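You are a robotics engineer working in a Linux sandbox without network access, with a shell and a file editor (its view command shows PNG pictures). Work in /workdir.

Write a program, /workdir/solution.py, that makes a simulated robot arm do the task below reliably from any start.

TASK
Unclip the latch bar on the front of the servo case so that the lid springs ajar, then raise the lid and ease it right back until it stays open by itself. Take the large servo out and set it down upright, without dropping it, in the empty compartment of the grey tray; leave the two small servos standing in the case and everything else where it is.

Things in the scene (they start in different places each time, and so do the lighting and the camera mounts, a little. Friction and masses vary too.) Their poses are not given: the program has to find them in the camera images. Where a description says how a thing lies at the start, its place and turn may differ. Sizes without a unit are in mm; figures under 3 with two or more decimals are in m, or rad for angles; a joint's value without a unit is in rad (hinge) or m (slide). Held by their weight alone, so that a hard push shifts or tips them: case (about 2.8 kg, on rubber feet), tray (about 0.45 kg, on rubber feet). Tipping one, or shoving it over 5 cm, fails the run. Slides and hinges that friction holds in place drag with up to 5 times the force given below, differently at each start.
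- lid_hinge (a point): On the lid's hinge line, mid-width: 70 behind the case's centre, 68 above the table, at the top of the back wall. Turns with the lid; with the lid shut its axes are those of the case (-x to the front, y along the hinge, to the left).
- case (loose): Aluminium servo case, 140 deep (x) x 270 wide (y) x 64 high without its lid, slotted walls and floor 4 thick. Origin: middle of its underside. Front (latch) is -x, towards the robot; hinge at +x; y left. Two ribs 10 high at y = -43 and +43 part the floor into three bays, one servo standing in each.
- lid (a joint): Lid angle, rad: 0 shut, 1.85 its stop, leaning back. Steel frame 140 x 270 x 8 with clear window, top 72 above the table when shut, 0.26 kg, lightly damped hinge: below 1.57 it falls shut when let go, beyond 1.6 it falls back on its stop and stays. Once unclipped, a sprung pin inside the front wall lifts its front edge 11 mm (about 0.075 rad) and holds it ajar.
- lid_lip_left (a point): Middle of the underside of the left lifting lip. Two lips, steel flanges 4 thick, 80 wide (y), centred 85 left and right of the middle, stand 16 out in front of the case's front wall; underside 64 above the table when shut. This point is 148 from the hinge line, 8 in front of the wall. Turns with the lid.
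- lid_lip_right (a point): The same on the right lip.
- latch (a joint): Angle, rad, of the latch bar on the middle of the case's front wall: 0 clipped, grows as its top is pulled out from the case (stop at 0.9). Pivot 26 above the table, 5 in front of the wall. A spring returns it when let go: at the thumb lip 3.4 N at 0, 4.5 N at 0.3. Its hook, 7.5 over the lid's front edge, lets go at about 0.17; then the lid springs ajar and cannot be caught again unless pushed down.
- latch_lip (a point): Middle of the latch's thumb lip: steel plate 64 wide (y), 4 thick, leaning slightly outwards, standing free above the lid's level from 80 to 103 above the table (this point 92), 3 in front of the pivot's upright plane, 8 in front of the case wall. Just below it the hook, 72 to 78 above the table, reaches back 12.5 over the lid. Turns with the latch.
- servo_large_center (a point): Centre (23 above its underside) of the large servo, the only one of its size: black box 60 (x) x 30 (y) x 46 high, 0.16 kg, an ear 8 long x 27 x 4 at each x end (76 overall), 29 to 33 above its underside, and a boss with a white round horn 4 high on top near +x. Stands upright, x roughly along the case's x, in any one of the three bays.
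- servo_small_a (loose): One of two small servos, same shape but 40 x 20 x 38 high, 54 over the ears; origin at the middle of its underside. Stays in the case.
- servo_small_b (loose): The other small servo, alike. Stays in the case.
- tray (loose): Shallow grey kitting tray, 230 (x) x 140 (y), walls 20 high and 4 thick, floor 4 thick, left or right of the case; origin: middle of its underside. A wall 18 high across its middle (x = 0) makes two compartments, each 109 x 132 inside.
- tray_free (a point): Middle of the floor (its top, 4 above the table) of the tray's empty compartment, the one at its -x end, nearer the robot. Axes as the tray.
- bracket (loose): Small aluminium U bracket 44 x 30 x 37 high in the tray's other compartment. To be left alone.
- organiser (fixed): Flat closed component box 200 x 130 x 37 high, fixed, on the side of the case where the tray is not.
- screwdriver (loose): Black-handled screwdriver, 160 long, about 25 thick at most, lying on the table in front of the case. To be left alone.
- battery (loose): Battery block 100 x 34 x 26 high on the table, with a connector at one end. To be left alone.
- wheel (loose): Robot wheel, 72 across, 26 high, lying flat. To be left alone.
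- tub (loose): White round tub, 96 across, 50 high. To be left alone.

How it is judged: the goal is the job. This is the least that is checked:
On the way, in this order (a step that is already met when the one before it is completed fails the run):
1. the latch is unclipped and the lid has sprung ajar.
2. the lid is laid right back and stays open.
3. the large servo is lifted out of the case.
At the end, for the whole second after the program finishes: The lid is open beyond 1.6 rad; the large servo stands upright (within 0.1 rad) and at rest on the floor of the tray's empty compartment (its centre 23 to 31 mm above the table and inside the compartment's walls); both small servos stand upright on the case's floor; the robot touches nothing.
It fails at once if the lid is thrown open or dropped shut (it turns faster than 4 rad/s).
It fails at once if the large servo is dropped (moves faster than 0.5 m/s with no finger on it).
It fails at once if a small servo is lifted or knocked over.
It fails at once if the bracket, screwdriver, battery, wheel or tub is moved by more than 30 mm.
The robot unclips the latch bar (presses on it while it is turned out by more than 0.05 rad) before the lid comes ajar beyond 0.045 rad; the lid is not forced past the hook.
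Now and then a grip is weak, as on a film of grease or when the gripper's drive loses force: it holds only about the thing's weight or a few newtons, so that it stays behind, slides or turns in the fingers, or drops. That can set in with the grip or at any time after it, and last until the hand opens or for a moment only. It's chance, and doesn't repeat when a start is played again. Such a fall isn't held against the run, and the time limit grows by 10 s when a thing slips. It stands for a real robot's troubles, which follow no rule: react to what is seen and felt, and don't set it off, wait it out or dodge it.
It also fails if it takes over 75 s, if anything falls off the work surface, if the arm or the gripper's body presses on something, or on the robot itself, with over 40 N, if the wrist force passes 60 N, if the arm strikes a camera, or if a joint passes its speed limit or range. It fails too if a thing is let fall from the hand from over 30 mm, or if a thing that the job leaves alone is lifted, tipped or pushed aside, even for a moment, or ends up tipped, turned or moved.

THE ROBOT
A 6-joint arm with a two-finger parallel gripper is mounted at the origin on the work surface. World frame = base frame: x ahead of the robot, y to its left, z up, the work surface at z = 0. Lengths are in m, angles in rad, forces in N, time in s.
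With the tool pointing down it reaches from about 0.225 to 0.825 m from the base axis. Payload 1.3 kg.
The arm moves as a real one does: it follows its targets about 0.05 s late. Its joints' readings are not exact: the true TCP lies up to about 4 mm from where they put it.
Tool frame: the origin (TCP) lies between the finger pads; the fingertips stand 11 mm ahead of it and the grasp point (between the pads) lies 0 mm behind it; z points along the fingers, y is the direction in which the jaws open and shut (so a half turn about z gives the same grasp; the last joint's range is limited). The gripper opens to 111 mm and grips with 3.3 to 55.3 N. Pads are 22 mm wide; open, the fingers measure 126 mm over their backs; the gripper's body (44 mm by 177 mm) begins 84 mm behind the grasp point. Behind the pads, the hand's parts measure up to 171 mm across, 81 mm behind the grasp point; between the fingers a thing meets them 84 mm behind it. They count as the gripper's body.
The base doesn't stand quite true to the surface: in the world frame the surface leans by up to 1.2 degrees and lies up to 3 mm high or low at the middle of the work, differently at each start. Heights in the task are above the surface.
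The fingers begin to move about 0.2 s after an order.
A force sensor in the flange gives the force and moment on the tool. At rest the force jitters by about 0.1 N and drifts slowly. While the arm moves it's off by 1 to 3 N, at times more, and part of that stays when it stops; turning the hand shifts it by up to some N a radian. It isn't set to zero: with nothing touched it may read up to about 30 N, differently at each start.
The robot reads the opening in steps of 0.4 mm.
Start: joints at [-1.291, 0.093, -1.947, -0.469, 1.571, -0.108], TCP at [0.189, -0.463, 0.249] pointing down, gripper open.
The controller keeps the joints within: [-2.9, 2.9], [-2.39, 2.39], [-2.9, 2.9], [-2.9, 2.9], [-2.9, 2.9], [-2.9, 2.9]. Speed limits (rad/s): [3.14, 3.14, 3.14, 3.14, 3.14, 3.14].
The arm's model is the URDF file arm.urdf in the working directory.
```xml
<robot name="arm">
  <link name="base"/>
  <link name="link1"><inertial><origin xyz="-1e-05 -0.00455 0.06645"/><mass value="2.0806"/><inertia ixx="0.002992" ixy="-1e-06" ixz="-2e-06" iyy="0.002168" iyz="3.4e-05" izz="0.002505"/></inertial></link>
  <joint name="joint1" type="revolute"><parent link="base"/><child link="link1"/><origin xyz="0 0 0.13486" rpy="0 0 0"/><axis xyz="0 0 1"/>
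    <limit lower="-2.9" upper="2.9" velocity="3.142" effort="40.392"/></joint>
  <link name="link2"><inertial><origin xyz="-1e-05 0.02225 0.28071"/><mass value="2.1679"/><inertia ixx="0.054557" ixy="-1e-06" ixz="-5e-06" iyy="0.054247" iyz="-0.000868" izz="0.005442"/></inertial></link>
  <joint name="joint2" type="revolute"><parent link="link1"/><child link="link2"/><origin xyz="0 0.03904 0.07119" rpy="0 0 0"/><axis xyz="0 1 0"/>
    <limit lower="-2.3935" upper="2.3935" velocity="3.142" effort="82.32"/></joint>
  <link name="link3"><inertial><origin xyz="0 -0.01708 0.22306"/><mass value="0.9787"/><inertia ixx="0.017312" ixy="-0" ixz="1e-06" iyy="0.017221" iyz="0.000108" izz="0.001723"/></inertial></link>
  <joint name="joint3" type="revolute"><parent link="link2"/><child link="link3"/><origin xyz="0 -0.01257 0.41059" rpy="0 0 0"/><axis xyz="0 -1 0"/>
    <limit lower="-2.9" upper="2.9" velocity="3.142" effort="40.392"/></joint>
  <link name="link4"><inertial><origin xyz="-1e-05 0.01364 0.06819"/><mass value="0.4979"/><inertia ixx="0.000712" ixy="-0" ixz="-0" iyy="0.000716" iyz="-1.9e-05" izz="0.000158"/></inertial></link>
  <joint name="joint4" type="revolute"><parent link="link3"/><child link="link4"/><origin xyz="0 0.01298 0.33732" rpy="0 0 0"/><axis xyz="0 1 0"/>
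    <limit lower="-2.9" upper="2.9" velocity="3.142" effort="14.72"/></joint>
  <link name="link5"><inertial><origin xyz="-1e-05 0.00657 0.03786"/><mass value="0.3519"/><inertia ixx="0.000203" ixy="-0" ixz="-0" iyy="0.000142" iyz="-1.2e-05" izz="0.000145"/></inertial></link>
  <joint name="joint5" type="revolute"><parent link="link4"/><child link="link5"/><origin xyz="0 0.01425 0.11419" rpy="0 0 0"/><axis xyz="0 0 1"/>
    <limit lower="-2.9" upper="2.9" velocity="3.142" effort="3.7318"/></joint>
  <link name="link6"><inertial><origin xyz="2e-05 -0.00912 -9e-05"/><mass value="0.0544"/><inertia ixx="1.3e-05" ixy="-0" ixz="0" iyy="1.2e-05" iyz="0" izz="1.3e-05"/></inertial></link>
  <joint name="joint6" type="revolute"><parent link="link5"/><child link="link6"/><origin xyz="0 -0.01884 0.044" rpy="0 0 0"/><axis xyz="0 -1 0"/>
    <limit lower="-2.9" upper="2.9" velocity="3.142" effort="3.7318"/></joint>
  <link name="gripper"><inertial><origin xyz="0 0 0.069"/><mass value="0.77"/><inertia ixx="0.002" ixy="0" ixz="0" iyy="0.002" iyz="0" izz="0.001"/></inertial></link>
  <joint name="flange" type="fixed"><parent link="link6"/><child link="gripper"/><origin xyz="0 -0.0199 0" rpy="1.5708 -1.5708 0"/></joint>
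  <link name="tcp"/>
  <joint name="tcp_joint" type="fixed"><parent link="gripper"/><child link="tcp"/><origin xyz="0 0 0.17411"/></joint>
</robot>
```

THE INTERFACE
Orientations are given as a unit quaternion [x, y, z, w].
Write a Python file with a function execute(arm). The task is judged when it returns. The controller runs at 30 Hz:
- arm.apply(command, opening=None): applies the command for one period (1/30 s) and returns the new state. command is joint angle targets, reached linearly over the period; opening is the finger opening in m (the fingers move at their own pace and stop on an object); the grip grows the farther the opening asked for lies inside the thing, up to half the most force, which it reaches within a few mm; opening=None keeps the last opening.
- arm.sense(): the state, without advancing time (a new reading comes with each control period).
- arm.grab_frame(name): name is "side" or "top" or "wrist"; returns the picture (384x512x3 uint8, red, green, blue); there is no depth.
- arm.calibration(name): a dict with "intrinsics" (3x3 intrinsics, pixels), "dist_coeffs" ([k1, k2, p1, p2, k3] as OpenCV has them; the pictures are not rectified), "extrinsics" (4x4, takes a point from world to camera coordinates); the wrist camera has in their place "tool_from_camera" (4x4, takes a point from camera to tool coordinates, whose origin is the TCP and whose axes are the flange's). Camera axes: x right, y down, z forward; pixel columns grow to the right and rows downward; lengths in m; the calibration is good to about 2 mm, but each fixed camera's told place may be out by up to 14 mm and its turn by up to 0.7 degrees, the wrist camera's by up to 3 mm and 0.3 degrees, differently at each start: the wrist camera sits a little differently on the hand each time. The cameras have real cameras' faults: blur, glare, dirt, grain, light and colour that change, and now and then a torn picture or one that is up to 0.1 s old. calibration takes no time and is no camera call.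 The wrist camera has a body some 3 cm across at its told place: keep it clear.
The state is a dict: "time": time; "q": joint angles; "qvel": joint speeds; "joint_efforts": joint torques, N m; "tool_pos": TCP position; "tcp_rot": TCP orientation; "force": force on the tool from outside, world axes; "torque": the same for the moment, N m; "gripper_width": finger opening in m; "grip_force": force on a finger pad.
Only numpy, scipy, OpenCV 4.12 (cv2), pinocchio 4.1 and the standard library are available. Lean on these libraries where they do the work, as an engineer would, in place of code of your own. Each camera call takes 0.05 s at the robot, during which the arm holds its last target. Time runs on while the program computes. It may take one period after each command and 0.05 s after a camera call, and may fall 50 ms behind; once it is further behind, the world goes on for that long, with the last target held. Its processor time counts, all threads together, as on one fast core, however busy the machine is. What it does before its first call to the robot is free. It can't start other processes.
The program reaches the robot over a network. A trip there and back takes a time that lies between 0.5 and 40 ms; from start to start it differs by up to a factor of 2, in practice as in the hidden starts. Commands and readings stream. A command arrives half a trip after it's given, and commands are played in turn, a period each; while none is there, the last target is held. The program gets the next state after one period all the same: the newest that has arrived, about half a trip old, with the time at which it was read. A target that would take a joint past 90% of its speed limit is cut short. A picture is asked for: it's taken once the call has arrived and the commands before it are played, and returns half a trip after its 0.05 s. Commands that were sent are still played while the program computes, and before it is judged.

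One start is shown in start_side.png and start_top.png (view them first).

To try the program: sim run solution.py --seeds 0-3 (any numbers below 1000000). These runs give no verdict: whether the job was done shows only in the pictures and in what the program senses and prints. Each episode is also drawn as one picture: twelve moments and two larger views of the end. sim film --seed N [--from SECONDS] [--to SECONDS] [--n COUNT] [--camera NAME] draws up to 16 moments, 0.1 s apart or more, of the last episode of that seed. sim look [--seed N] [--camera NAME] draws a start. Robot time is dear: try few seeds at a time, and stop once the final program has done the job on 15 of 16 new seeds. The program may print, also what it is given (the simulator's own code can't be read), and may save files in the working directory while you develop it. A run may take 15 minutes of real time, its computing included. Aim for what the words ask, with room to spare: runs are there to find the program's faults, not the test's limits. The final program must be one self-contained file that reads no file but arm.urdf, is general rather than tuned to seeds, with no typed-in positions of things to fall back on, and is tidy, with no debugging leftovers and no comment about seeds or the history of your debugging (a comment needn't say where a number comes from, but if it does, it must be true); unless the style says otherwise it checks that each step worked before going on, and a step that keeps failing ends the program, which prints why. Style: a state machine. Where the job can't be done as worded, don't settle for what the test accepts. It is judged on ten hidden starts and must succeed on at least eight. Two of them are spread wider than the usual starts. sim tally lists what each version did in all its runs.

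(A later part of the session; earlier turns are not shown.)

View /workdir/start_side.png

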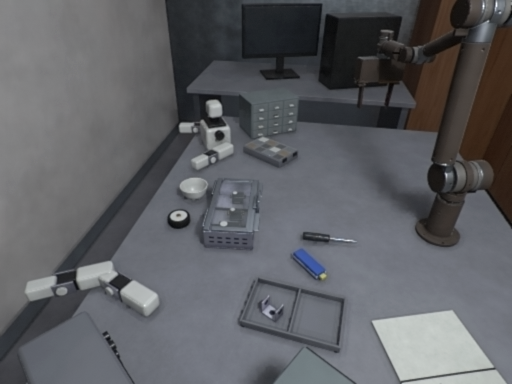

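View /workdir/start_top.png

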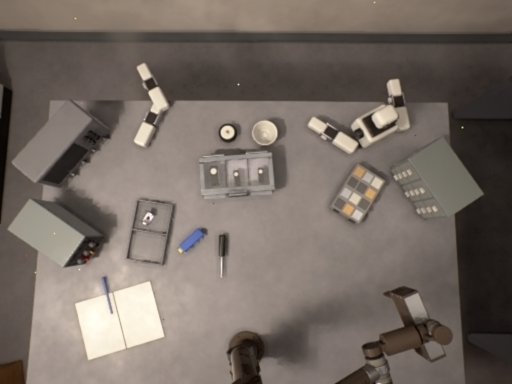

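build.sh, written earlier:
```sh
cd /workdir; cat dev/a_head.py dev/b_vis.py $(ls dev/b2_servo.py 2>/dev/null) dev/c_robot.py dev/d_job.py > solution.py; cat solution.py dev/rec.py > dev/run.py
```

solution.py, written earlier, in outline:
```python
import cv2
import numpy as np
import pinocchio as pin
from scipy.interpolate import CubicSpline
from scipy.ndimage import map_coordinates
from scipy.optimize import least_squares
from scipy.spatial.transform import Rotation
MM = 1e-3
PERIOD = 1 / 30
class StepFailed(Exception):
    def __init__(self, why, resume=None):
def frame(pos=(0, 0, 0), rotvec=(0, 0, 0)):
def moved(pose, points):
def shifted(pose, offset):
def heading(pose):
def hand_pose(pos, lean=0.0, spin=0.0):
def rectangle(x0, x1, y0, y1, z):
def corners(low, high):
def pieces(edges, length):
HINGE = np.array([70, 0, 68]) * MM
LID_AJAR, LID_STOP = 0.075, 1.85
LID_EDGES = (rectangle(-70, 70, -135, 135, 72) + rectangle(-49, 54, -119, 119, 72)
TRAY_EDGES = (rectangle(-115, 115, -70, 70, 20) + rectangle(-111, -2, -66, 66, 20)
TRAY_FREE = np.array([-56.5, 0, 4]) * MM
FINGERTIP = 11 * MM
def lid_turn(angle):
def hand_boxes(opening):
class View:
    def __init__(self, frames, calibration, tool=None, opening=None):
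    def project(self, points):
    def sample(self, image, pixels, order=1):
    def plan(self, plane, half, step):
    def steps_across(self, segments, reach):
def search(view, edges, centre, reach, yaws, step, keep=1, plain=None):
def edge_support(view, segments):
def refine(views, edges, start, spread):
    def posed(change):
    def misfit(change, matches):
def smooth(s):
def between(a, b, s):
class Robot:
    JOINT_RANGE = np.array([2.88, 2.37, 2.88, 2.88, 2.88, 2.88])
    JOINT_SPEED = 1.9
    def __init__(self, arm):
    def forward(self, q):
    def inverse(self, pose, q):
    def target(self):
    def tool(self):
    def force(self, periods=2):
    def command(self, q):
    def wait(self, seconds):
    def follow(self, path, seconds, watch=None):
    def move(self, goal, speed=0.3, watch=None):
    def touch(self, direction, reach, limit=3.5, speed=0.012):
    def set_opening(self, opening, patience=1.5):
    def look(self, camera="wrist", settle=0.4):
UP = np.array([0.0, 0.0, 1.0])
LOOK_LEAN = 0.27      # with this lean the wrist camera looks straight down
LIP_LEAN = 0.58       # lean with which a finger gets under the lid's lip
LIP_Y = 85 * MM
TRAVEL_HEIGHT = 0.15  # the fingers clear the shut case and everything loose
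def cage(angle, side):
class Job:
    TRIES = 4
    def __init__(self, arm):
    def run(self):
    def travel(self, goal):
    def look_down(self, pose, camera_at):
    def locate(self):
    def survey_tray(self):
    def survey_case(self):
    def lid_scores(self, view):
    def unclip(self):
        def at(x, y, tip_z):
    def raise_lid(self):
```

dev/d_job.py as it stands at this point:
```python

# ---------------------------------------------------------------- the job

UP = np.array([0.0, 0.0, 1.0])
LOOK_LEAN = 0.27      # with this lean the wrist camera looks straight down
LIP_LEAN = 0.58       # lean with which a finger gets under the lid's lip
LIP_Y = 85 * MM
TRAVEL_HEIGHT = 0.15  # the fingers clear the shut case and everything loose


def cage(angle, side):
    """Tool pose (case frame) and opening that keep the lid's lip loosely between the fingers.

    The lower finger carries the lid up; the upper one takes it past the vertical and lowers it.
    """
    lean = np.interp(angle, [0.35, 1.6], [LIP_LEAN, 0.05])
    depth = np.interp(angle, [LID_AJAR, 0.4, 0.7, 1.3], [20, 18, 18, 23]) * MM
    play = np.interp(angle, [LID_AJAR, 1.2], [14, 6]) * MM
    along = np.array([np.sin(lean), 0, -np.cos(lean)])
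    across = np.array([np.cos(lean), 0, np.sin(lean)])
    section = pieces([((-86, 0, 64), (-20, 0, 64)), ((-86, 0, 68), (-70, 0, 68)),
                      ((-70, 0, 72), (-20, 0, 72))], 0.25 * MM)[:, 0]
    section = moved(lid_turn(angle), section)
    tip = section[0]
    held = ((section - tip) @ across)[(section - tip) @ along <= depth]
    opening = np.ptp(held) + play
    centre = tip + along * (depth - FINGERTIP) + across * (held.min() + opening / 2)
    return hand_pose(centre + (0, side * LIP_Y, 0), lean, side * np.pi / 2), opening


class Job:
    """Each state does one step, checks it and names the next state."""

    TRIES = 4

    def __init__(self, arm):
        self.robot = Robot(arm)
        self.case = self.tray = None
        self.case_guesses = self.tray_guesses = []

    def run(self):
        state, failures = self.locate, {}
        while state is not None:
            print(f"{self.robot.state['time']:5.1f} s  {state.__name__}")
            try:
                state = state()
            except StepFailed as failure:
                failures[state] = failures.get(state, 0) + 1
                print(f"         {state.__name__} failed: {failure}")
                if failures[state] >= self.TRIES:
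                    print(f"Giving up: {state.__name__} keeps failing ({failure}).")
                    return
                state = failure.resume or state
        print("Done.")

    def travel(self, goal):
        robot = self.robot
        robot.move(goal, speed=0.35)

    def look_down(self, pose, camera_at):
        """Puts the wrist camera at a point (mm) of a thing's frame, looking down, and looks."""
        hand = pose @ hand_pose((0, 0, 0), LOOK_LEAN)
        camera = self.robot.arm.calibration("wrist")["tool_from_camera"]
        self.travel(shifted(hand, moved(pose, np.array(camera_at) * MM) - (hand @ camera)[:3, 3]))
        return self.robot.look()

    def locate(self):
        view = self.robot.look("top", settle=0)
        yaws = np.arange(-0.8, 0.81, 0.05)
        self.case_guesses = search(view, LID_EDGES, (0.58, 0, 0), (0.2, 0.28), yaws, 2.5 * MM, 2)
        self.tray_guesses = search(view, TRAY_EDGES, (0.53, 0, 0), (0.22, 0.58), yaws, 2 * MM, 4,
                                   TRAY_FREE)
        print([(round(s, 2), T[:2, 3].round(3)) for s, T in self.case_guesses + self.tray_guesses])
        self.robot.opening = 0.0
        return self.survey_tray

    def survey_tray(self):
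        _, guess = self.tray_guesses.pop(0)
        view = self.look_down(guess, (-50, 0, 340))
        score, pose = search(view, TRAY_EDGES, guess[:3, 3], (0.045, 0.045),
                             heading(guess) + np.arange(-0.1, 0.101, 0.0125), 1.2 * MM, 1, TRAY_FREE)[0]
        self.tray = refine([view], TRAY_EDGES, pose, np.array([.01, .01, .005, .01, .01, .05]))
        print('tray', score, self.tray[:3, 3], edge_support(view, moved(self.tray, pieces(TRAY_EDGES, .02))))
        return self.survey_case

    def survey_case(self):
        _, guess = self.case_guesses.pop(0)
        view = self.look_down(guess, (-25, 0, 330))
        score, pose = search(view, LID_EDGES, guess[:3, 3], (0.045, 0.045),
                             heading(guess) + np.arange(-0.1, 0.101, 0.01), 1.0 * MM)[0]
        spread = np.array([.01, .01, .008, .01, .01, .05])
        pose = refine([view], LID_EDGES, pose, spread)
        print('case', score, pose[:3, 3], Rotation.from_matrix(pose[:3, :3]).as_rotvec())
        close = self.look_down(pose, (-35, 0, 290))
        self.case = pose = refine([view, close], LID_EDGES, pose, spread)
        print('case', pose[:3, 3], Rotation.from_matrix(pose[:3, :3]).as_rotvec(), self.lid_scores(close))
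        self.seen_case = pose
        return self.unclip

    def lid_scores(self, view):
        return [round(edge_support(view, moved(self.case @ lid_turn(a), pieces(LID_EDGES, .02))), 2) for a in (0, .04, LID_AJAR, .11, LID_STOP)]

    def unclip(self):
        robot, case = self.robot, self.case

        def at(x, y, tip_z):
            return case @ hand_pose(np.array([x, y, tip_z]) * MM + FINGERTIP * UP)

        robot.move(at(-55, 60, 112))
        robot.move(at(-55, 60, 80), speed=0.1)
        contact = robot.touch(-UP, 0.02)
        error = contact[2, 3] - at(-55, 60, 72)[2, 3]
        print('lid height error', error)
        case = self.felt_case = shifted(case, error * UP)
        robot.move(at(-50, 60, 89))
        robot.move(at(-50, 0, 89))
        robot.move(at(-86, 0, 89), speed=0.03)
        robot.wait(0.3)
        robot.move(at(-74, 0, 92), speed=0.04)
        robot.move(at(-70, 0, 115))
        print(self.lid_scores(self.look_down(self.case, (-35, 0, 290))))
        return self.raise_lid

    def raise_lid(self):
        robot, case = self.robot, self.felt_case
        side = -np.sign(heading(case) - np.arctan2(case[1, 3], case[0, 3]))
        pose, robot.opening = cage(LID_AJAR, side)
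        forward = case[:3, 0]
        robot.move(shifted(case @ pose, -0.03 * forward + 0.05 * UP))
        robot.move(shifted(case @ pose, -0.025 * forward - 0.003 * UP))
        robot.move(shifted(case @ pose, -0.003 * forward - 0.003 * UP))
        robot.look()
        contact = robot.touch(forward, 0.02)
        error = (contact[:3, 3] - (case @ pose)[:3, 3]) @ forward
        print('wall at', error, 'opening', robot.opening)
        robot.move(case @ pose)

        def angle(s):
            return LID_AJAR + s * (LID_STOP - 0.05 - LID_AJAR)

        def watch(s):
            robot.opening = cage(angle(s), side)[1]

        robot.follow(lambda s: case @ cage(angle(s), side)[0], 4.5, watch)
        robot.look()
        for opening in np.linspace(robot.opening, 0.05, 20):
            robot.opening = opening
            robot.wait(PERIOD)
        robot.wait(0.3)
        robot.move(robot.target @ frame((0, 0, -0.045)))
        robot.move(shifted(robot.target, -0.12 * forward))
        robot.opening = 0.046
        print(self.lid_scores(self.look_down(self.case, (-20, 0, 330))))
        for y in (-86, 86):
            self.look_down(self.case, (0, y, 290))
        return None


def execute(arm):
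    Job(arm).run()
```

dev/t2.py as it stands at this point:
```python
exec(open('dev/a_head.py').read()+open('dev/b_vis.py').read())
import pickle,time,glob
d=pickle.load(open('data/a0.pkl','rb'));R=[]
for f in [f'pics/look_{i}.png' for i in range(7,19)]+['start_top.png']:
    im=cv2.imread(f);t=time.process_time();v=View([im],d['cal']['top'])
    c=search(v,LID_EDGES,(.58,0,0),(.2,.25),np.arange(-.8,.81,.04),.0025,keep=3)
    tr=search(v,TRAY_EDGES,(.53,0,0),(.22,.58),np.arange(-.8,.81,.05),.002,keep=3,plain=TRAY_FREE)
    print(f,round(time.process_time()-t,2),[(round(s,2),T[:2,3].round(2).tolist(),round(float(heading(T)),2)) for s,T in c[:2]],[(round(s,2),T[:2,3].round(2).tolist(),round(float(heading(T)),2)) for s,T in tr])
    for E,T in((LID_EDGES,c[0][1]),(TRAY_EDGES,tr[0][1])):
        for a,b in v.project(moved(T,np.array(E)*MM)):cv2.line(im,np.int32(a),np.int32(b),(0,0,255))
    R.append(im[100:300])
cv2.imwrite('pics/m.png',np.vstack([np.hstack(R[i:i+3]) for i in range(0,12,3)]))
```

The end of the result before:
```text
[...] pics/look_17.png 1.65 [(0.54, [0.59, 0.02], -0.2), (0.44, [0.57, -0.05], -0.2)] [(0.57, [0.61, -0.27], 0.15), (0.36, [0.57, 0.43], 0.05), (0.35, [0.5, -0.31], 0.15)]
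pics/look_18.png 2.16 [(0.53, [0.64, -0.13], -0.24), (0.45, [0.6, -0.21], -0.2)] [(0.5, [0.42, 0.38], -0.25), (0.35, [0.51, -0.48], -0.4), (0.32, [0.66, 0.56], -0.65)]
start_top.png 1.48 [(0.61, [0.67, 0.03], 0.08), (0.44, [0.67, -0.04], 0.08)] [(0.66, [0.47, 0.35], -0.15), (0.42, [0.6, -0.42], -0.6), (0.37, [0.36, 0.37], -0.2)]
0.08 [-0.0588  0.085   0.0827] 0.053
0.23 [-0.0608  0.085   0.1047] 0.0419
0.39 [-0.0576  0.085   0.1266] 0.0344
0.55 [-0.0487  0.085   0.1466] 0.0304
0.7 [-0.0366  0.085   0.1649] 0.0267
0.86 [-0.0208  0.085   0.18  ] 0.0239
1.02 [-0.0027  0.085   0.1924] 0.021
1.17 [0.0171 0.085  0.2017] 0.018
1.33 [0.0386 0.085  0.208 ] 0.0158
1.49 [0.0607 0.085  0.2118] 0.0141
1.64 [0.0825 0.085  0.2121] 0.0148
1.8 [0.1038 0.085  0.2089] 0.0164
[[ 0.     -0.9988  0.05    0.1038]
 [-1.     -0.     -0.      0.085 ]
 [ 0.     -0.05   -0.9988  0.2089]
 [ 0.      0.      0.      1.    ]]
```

```bash
cd /workdir; python - <<'E'
s=open('dev/d_job.py').read()
a=s.index("        side = -np.sign");b=s.index("        def angle(s)")
s=s[:a]+'''        side = min((1, -1), key=lambda s: abs(np.linalg.norm(moved(case, (0, s * LIP_Y, 0))[:2]) - 0.6))
        forward = case[:3, 0]
        robot.opening = 0.085

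        def lower_tip_at(x, z):
            pose = hand_pose((x * MM, side * LIP_Y, z * MM), LIP_LEAN, side * np.pi / 2)
            return case @ pose @ frame((0, -side * robot.opening / 2, -FINGERTIP))

        robot.move(lower_tip_at(-105, 100))
        robot.move(lower_tip_at(-100, 47))
        robot.move(lower_tip_at(-78, 47))
        contact = robot.touch(forward, 0.02)
        error = (contact[:3, 3] - lower_tip_at(-70, 47)[:3, 3]) @ forward
        print('wall error', error)
        robot.move(shifted(contact, -0.005 * forward))
        robot.look()
        case = shifted(case, error * forward)
        pose, robot.opening = cage(LID_AJAR, side)
        robot.move(shifted(case @ pose, -0.006 * UP))
        robot.set_opening(robot.opening)
        robot.move(case @ pose)

'''+s[b:]
open('dev/d_job.py','w').write(s)
E
sh dev/build.sh; python -c "
from solution import *
np.set_printoptions(precision=4,suppress=True)
for side in (1,-1):
  p=hand_pose((-.075,0,.047),LIP_LEAN,side*np.pi/2)@frame((0,-side*.085/2,-FINGERTIP));print(p[:3,3])
"
```

```text
[-0.0455  0.      0.0795]
[-0.0455 -0.      0.0795]
```

```bash
cd /workdir; sim run dev/run.py --seeds 2
```

```text
seed 2: ran (32.14 s, 1.17 s of it while the program computed)
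  peaks (forces smoothed over 0.04 s; joint_speed as a share of its limit): {'wrist_N': 10.0, 'joint_speed': 0.61}
  printed:
      0.0 s  locate
    [(0.57, array([0.595, 0.074])), (0.45, array([ 0.578, -0.023])), (0.55, array([ 0.445, -0.445])), (0.39, array([0.518, 0.424])), (0.36, array([0.618, 0.369])), (0.36, array([ 0.331, -0.414]))]
      0.3 s  survey_tray
    tray 0.6585929989814758 [ 0.4329 -0.449  -0.0142] 0.6109978556632996
      2.8 s  survey_case
    case 0.6063237190246582 [0.5818 0.0652 0.0035] [-0.0056 -0.0068 -0.2133]
    case [0.5818 0.0657 0.0035] [ 0.0042 -0.0107 -0.2114] [0.66, 0.62, 0.56, 0.49, 0.35]
      6.3 s  unclip
    lid height error 0.0009295950207890563
    [0.56, 0.62, 0.65, 0.65, 0.35]
     12.5 s  raise_lid
    wall error 0.0015155290525324487
    [0.38, 0.36, 0.38, 0.39, 0.41]
    Done.
    data/r002_532.pkl
seed 2 drawn, picture: /workdir/pics/film_4_2.png
1 run
```

```bash
cd /workdir; cat > dev/show.py <<'E'
import sys,pickle,glob;sys.path.insert(0,'.')
from solution import *
import solution
def load(k): return pickle.load(open(glob.glob(f'data/r{int(k):03d}_*')[0],'rb'))
def vis(v):
    lo,hi=np.percentile(v.log[v.valid>0],[.5,99.8]);return cv2.cvtColor(np.uint8(np.clip((v.log-lo)/(hi-lo),0,1)*255),8)
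def draw(im,v,T,E,k=1,c=(0,0,255)):
    for a,b in v.project(moved(T,np.array(E,float)*MM)):cv2.line(im,np.int32(((a+.5)*k-.5)*8),np.int32(((b+.5)*k-.5)*8),c,1,16,3)
def tile(I,n):
    I=I+[I[0]*0]*(-len(I)%n);return np.vstack([np.hstack(I[i:i+n]) for i in range(0,len(I),n)])
def plot(L,t0=0,t1=99):
    S=[s for s in L['st'] if t0<=s[2]['time']<=t1];t=np.array([s[2]['time'] for s in S]);W=1600
    rb=Robot.__new__(Robot);rb.model=pin.buildModelFromUrdf('arm.urdf');rb.data=rb.model.createData();rb.tcp=rb.model.getFrameId('tcp')
    rows=[('force',np.array([s[2]['force'] for s in S])-S[0][2]['force']),('pos',np.array([s[2]['tool_pos'] for s in S])),('track mm',np.clip(1e3*np.array([s[2]['tool_pos']-rb.forward(s[0])[:3,3] for s in S]),-5,5)),('w,cmd,gf',np.array([(s[2]['gripper_width']*1e3,s[1]*1e3,s[2]['grip_force']) for s in S]))]
    out=[]
    for n,y in rows:
        im=np.full((260,W,3),255,np.uint8);lo,hi=y.min(),y.max()+1e-6;X=(t-t[0])/(t[-1]-t[0])*(W-1)
        for s in range(int(t[0])+1,int(t[-1])+1):
            x=int((s-t[0])/(t[-1]-t[0])*W);cv2.line(im,(x,0),(x,260),(220,)*3);cv2.putText(im,str(s),(x,255),0,.4,0)
        for k in range(y.shape[1]):cv2.polylines(im,[np.int32(np.c_[X,245-(y[:,k]-lo)/(hi-lo)*230])],0,[(0,0,255),(0,160,0),(255,0,0)][k])
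        cv2.putText(im,f'{n} {lo:.2f}..{hi:.2f}',(5,12),0,.5,0);out.append(im)
    cv2.imwrite('pics/p.png',np.vstack(out))
if __name__=='__main__':
    L=load(sys.argv[1]);I=[]
    for f,c,t,o,tm in L['views']:
        im=vis(View(f,c,t,o));cv2.putText(im,f'{tm:.1f}',(5,375),0,.6,(0,255,255));I.append(im)
    cv2.imwrite('pics/m.png',tile(I[1:],3 if len(I)<14 else 4));plot(L,*map(float,sys.argv[2:]))
E
python dev/show.py 2
```

View /workdir/pics/m.png

View /workdir/pics/p.png

View /workdir/pics/film_4_2.png

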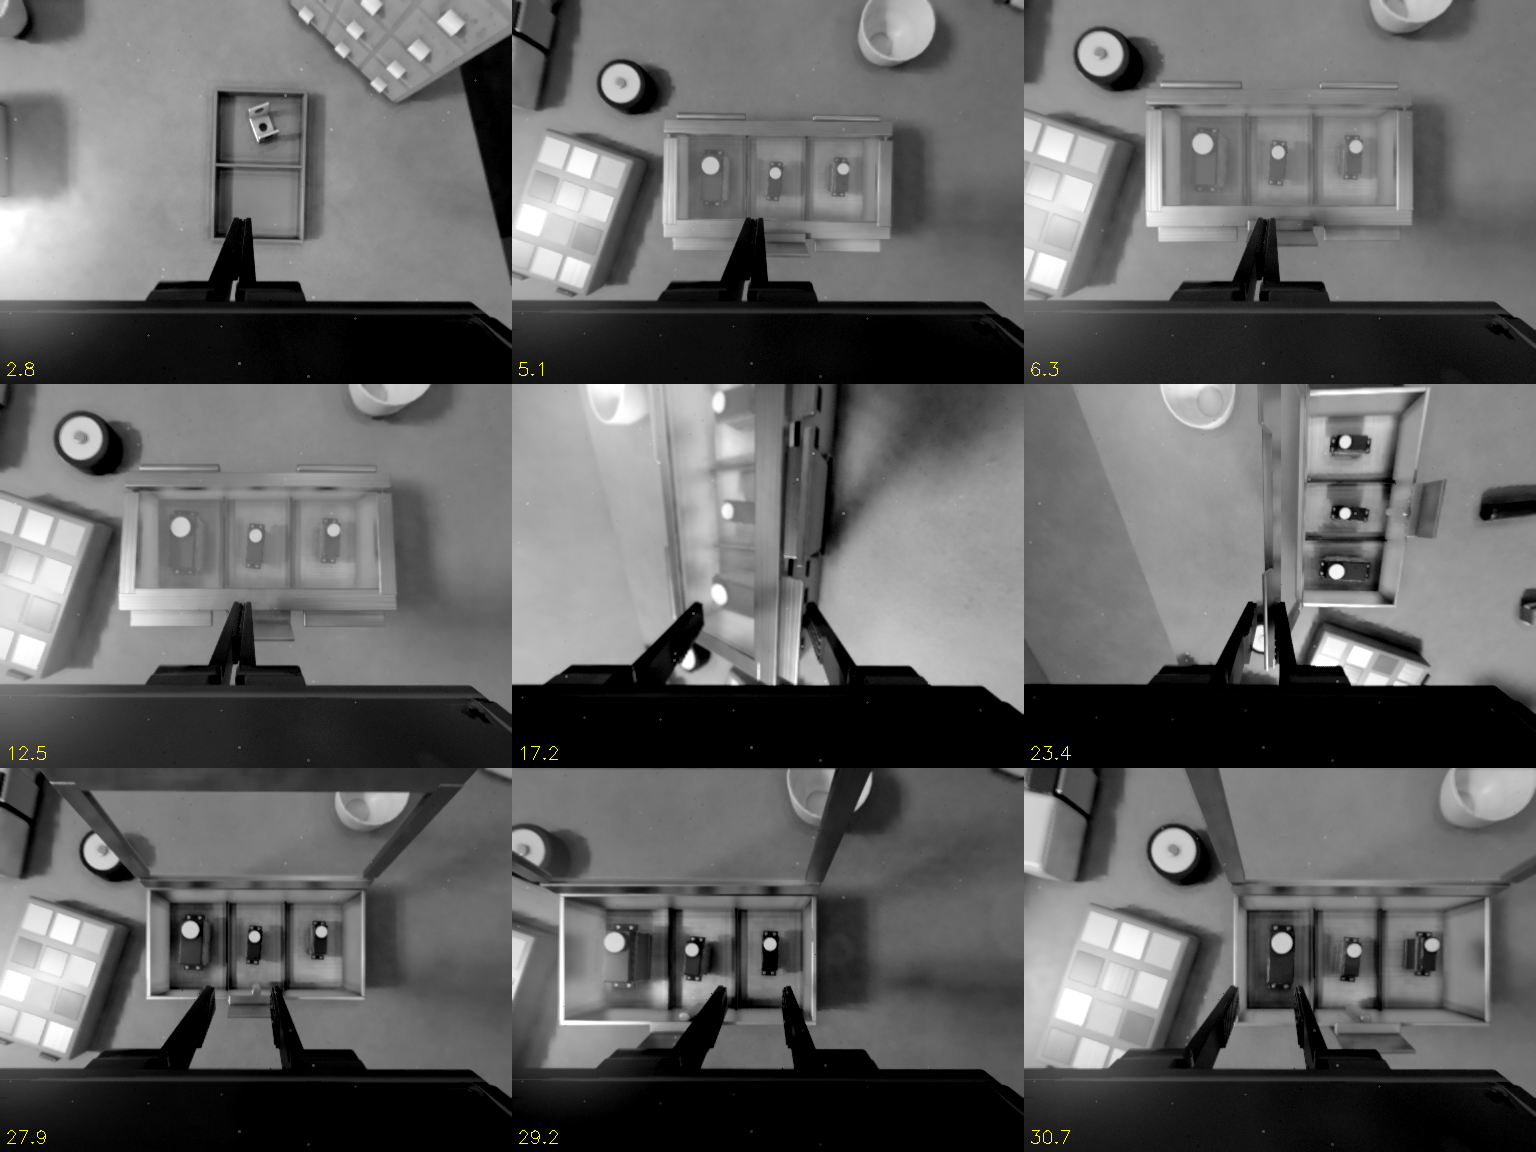

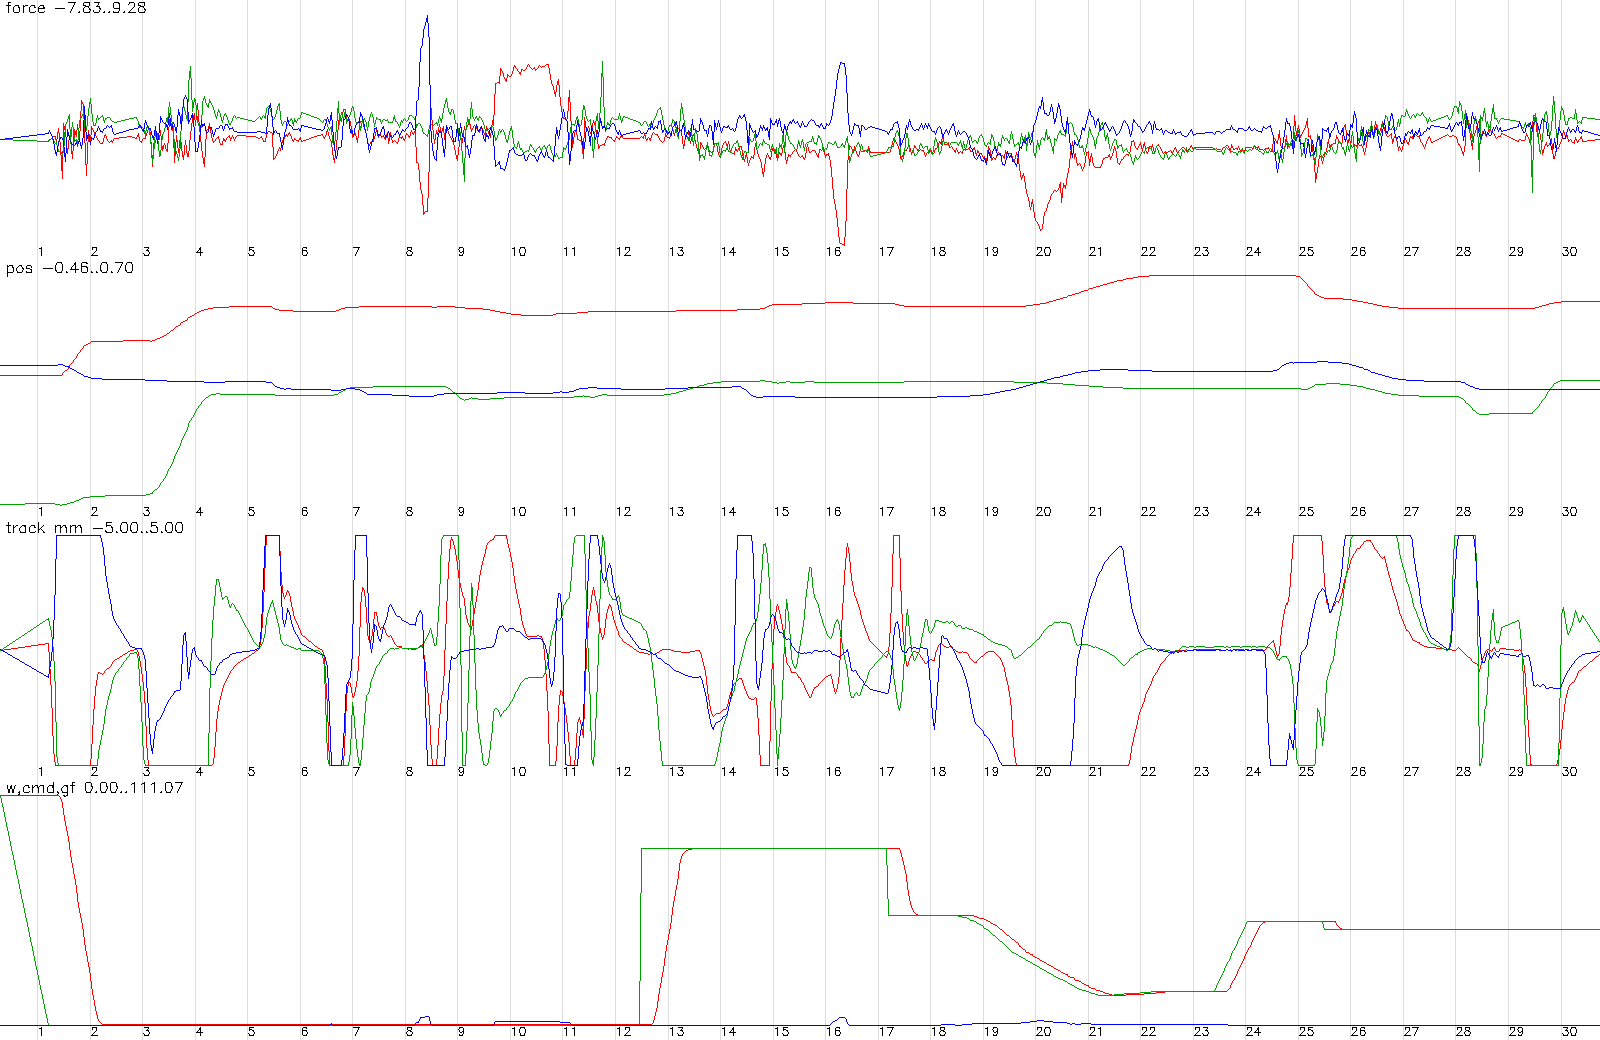

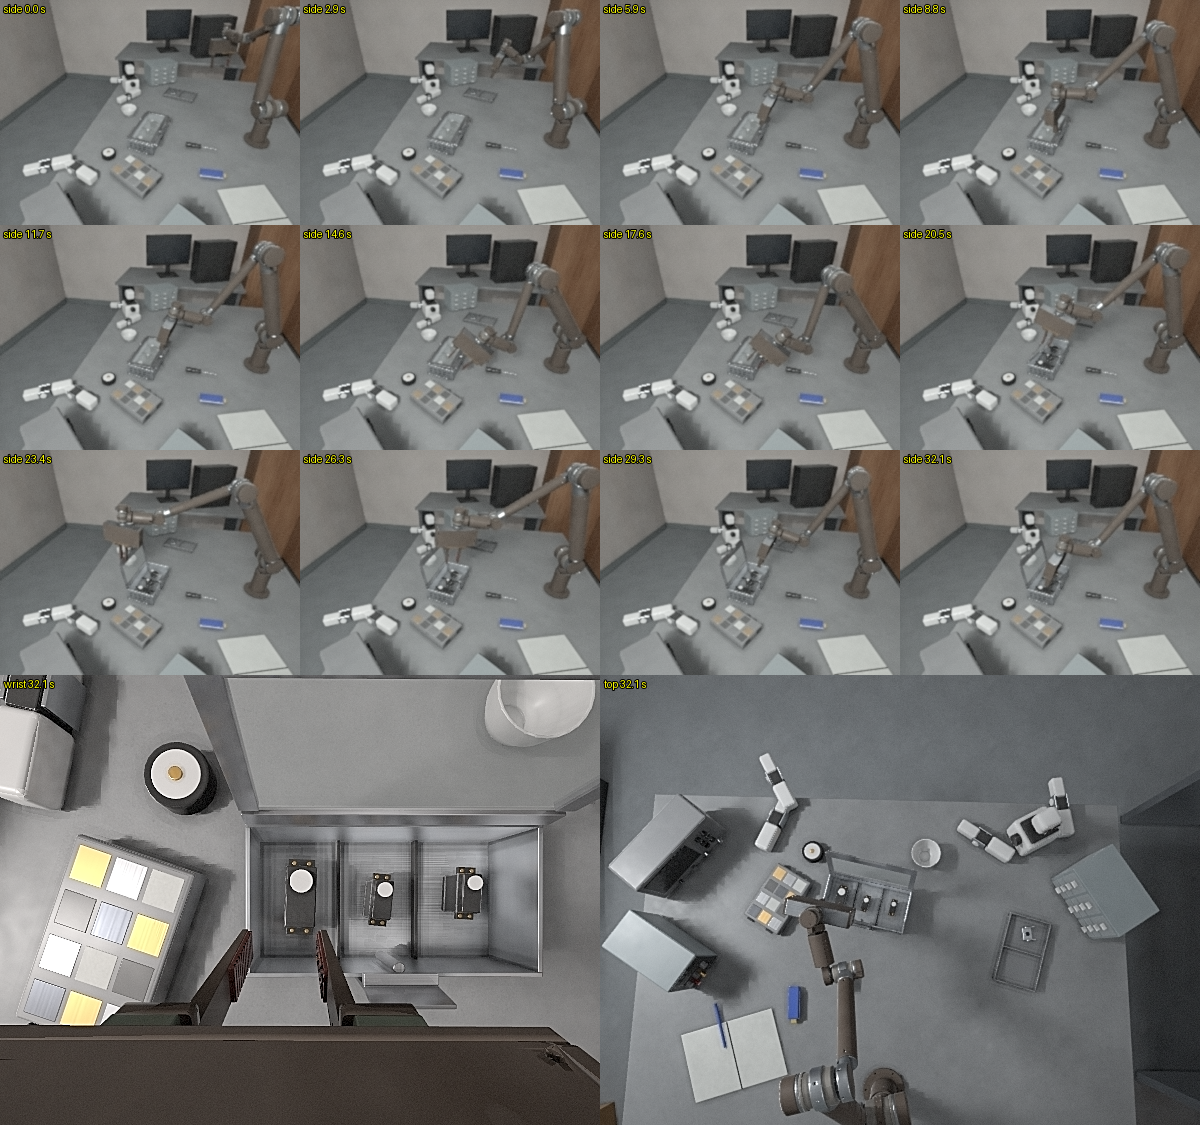

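```bash
cd /workdir; cat > dev/t3.py <<'E'
import sys;sys.path.insert(0,'dev')
from show import *
L=load(2);C=L['job']['case'];I=[]
for k in (-3,-1):
  v=View(*L['views'][k][:4])
  for z in (.050,.054):
    im,ok=v.plan(C@frame((0,.086,z)),(300,200),.0002)
    lo,hi=np.percentile(im,[1,99.9]);im=cv2.cvtColor(np.uint8(np.clip((im-lo)/(hi-lo),0,1)*255),8)
    im[::50,::5]=(0,0,255);im[::5,::50]=(0,0,255);I.append(im[::-1,::-1])
v=View(*L['views'][-3][:4]);a=cv2.resize(vis(v),None,fx=2,fy=2,interpolation=2)
draw(a,v,C@lid_turn(1.85),rectangle(-70,70,-135,135,64)+rectangle(-49,54,-119,119,64),2);draw(a,v,C,rectangle(-70,70,-135,135,64),2,(0,255,0))
v=View(*L['views'][1][:4]);b=cv2.resize(vis(v),None,fx=4,fy=4,interpolation=2);draw(b,v,L['job']['tray'],TRAY_EDGES,4)
cv2.imwrite('pics/m.png',np.vstack([np.hstack(I),np.hstack([a,b[280:280+768,750:750+580]])]))
E
python dev/t3.py
```

View /workdir/pics/m.png

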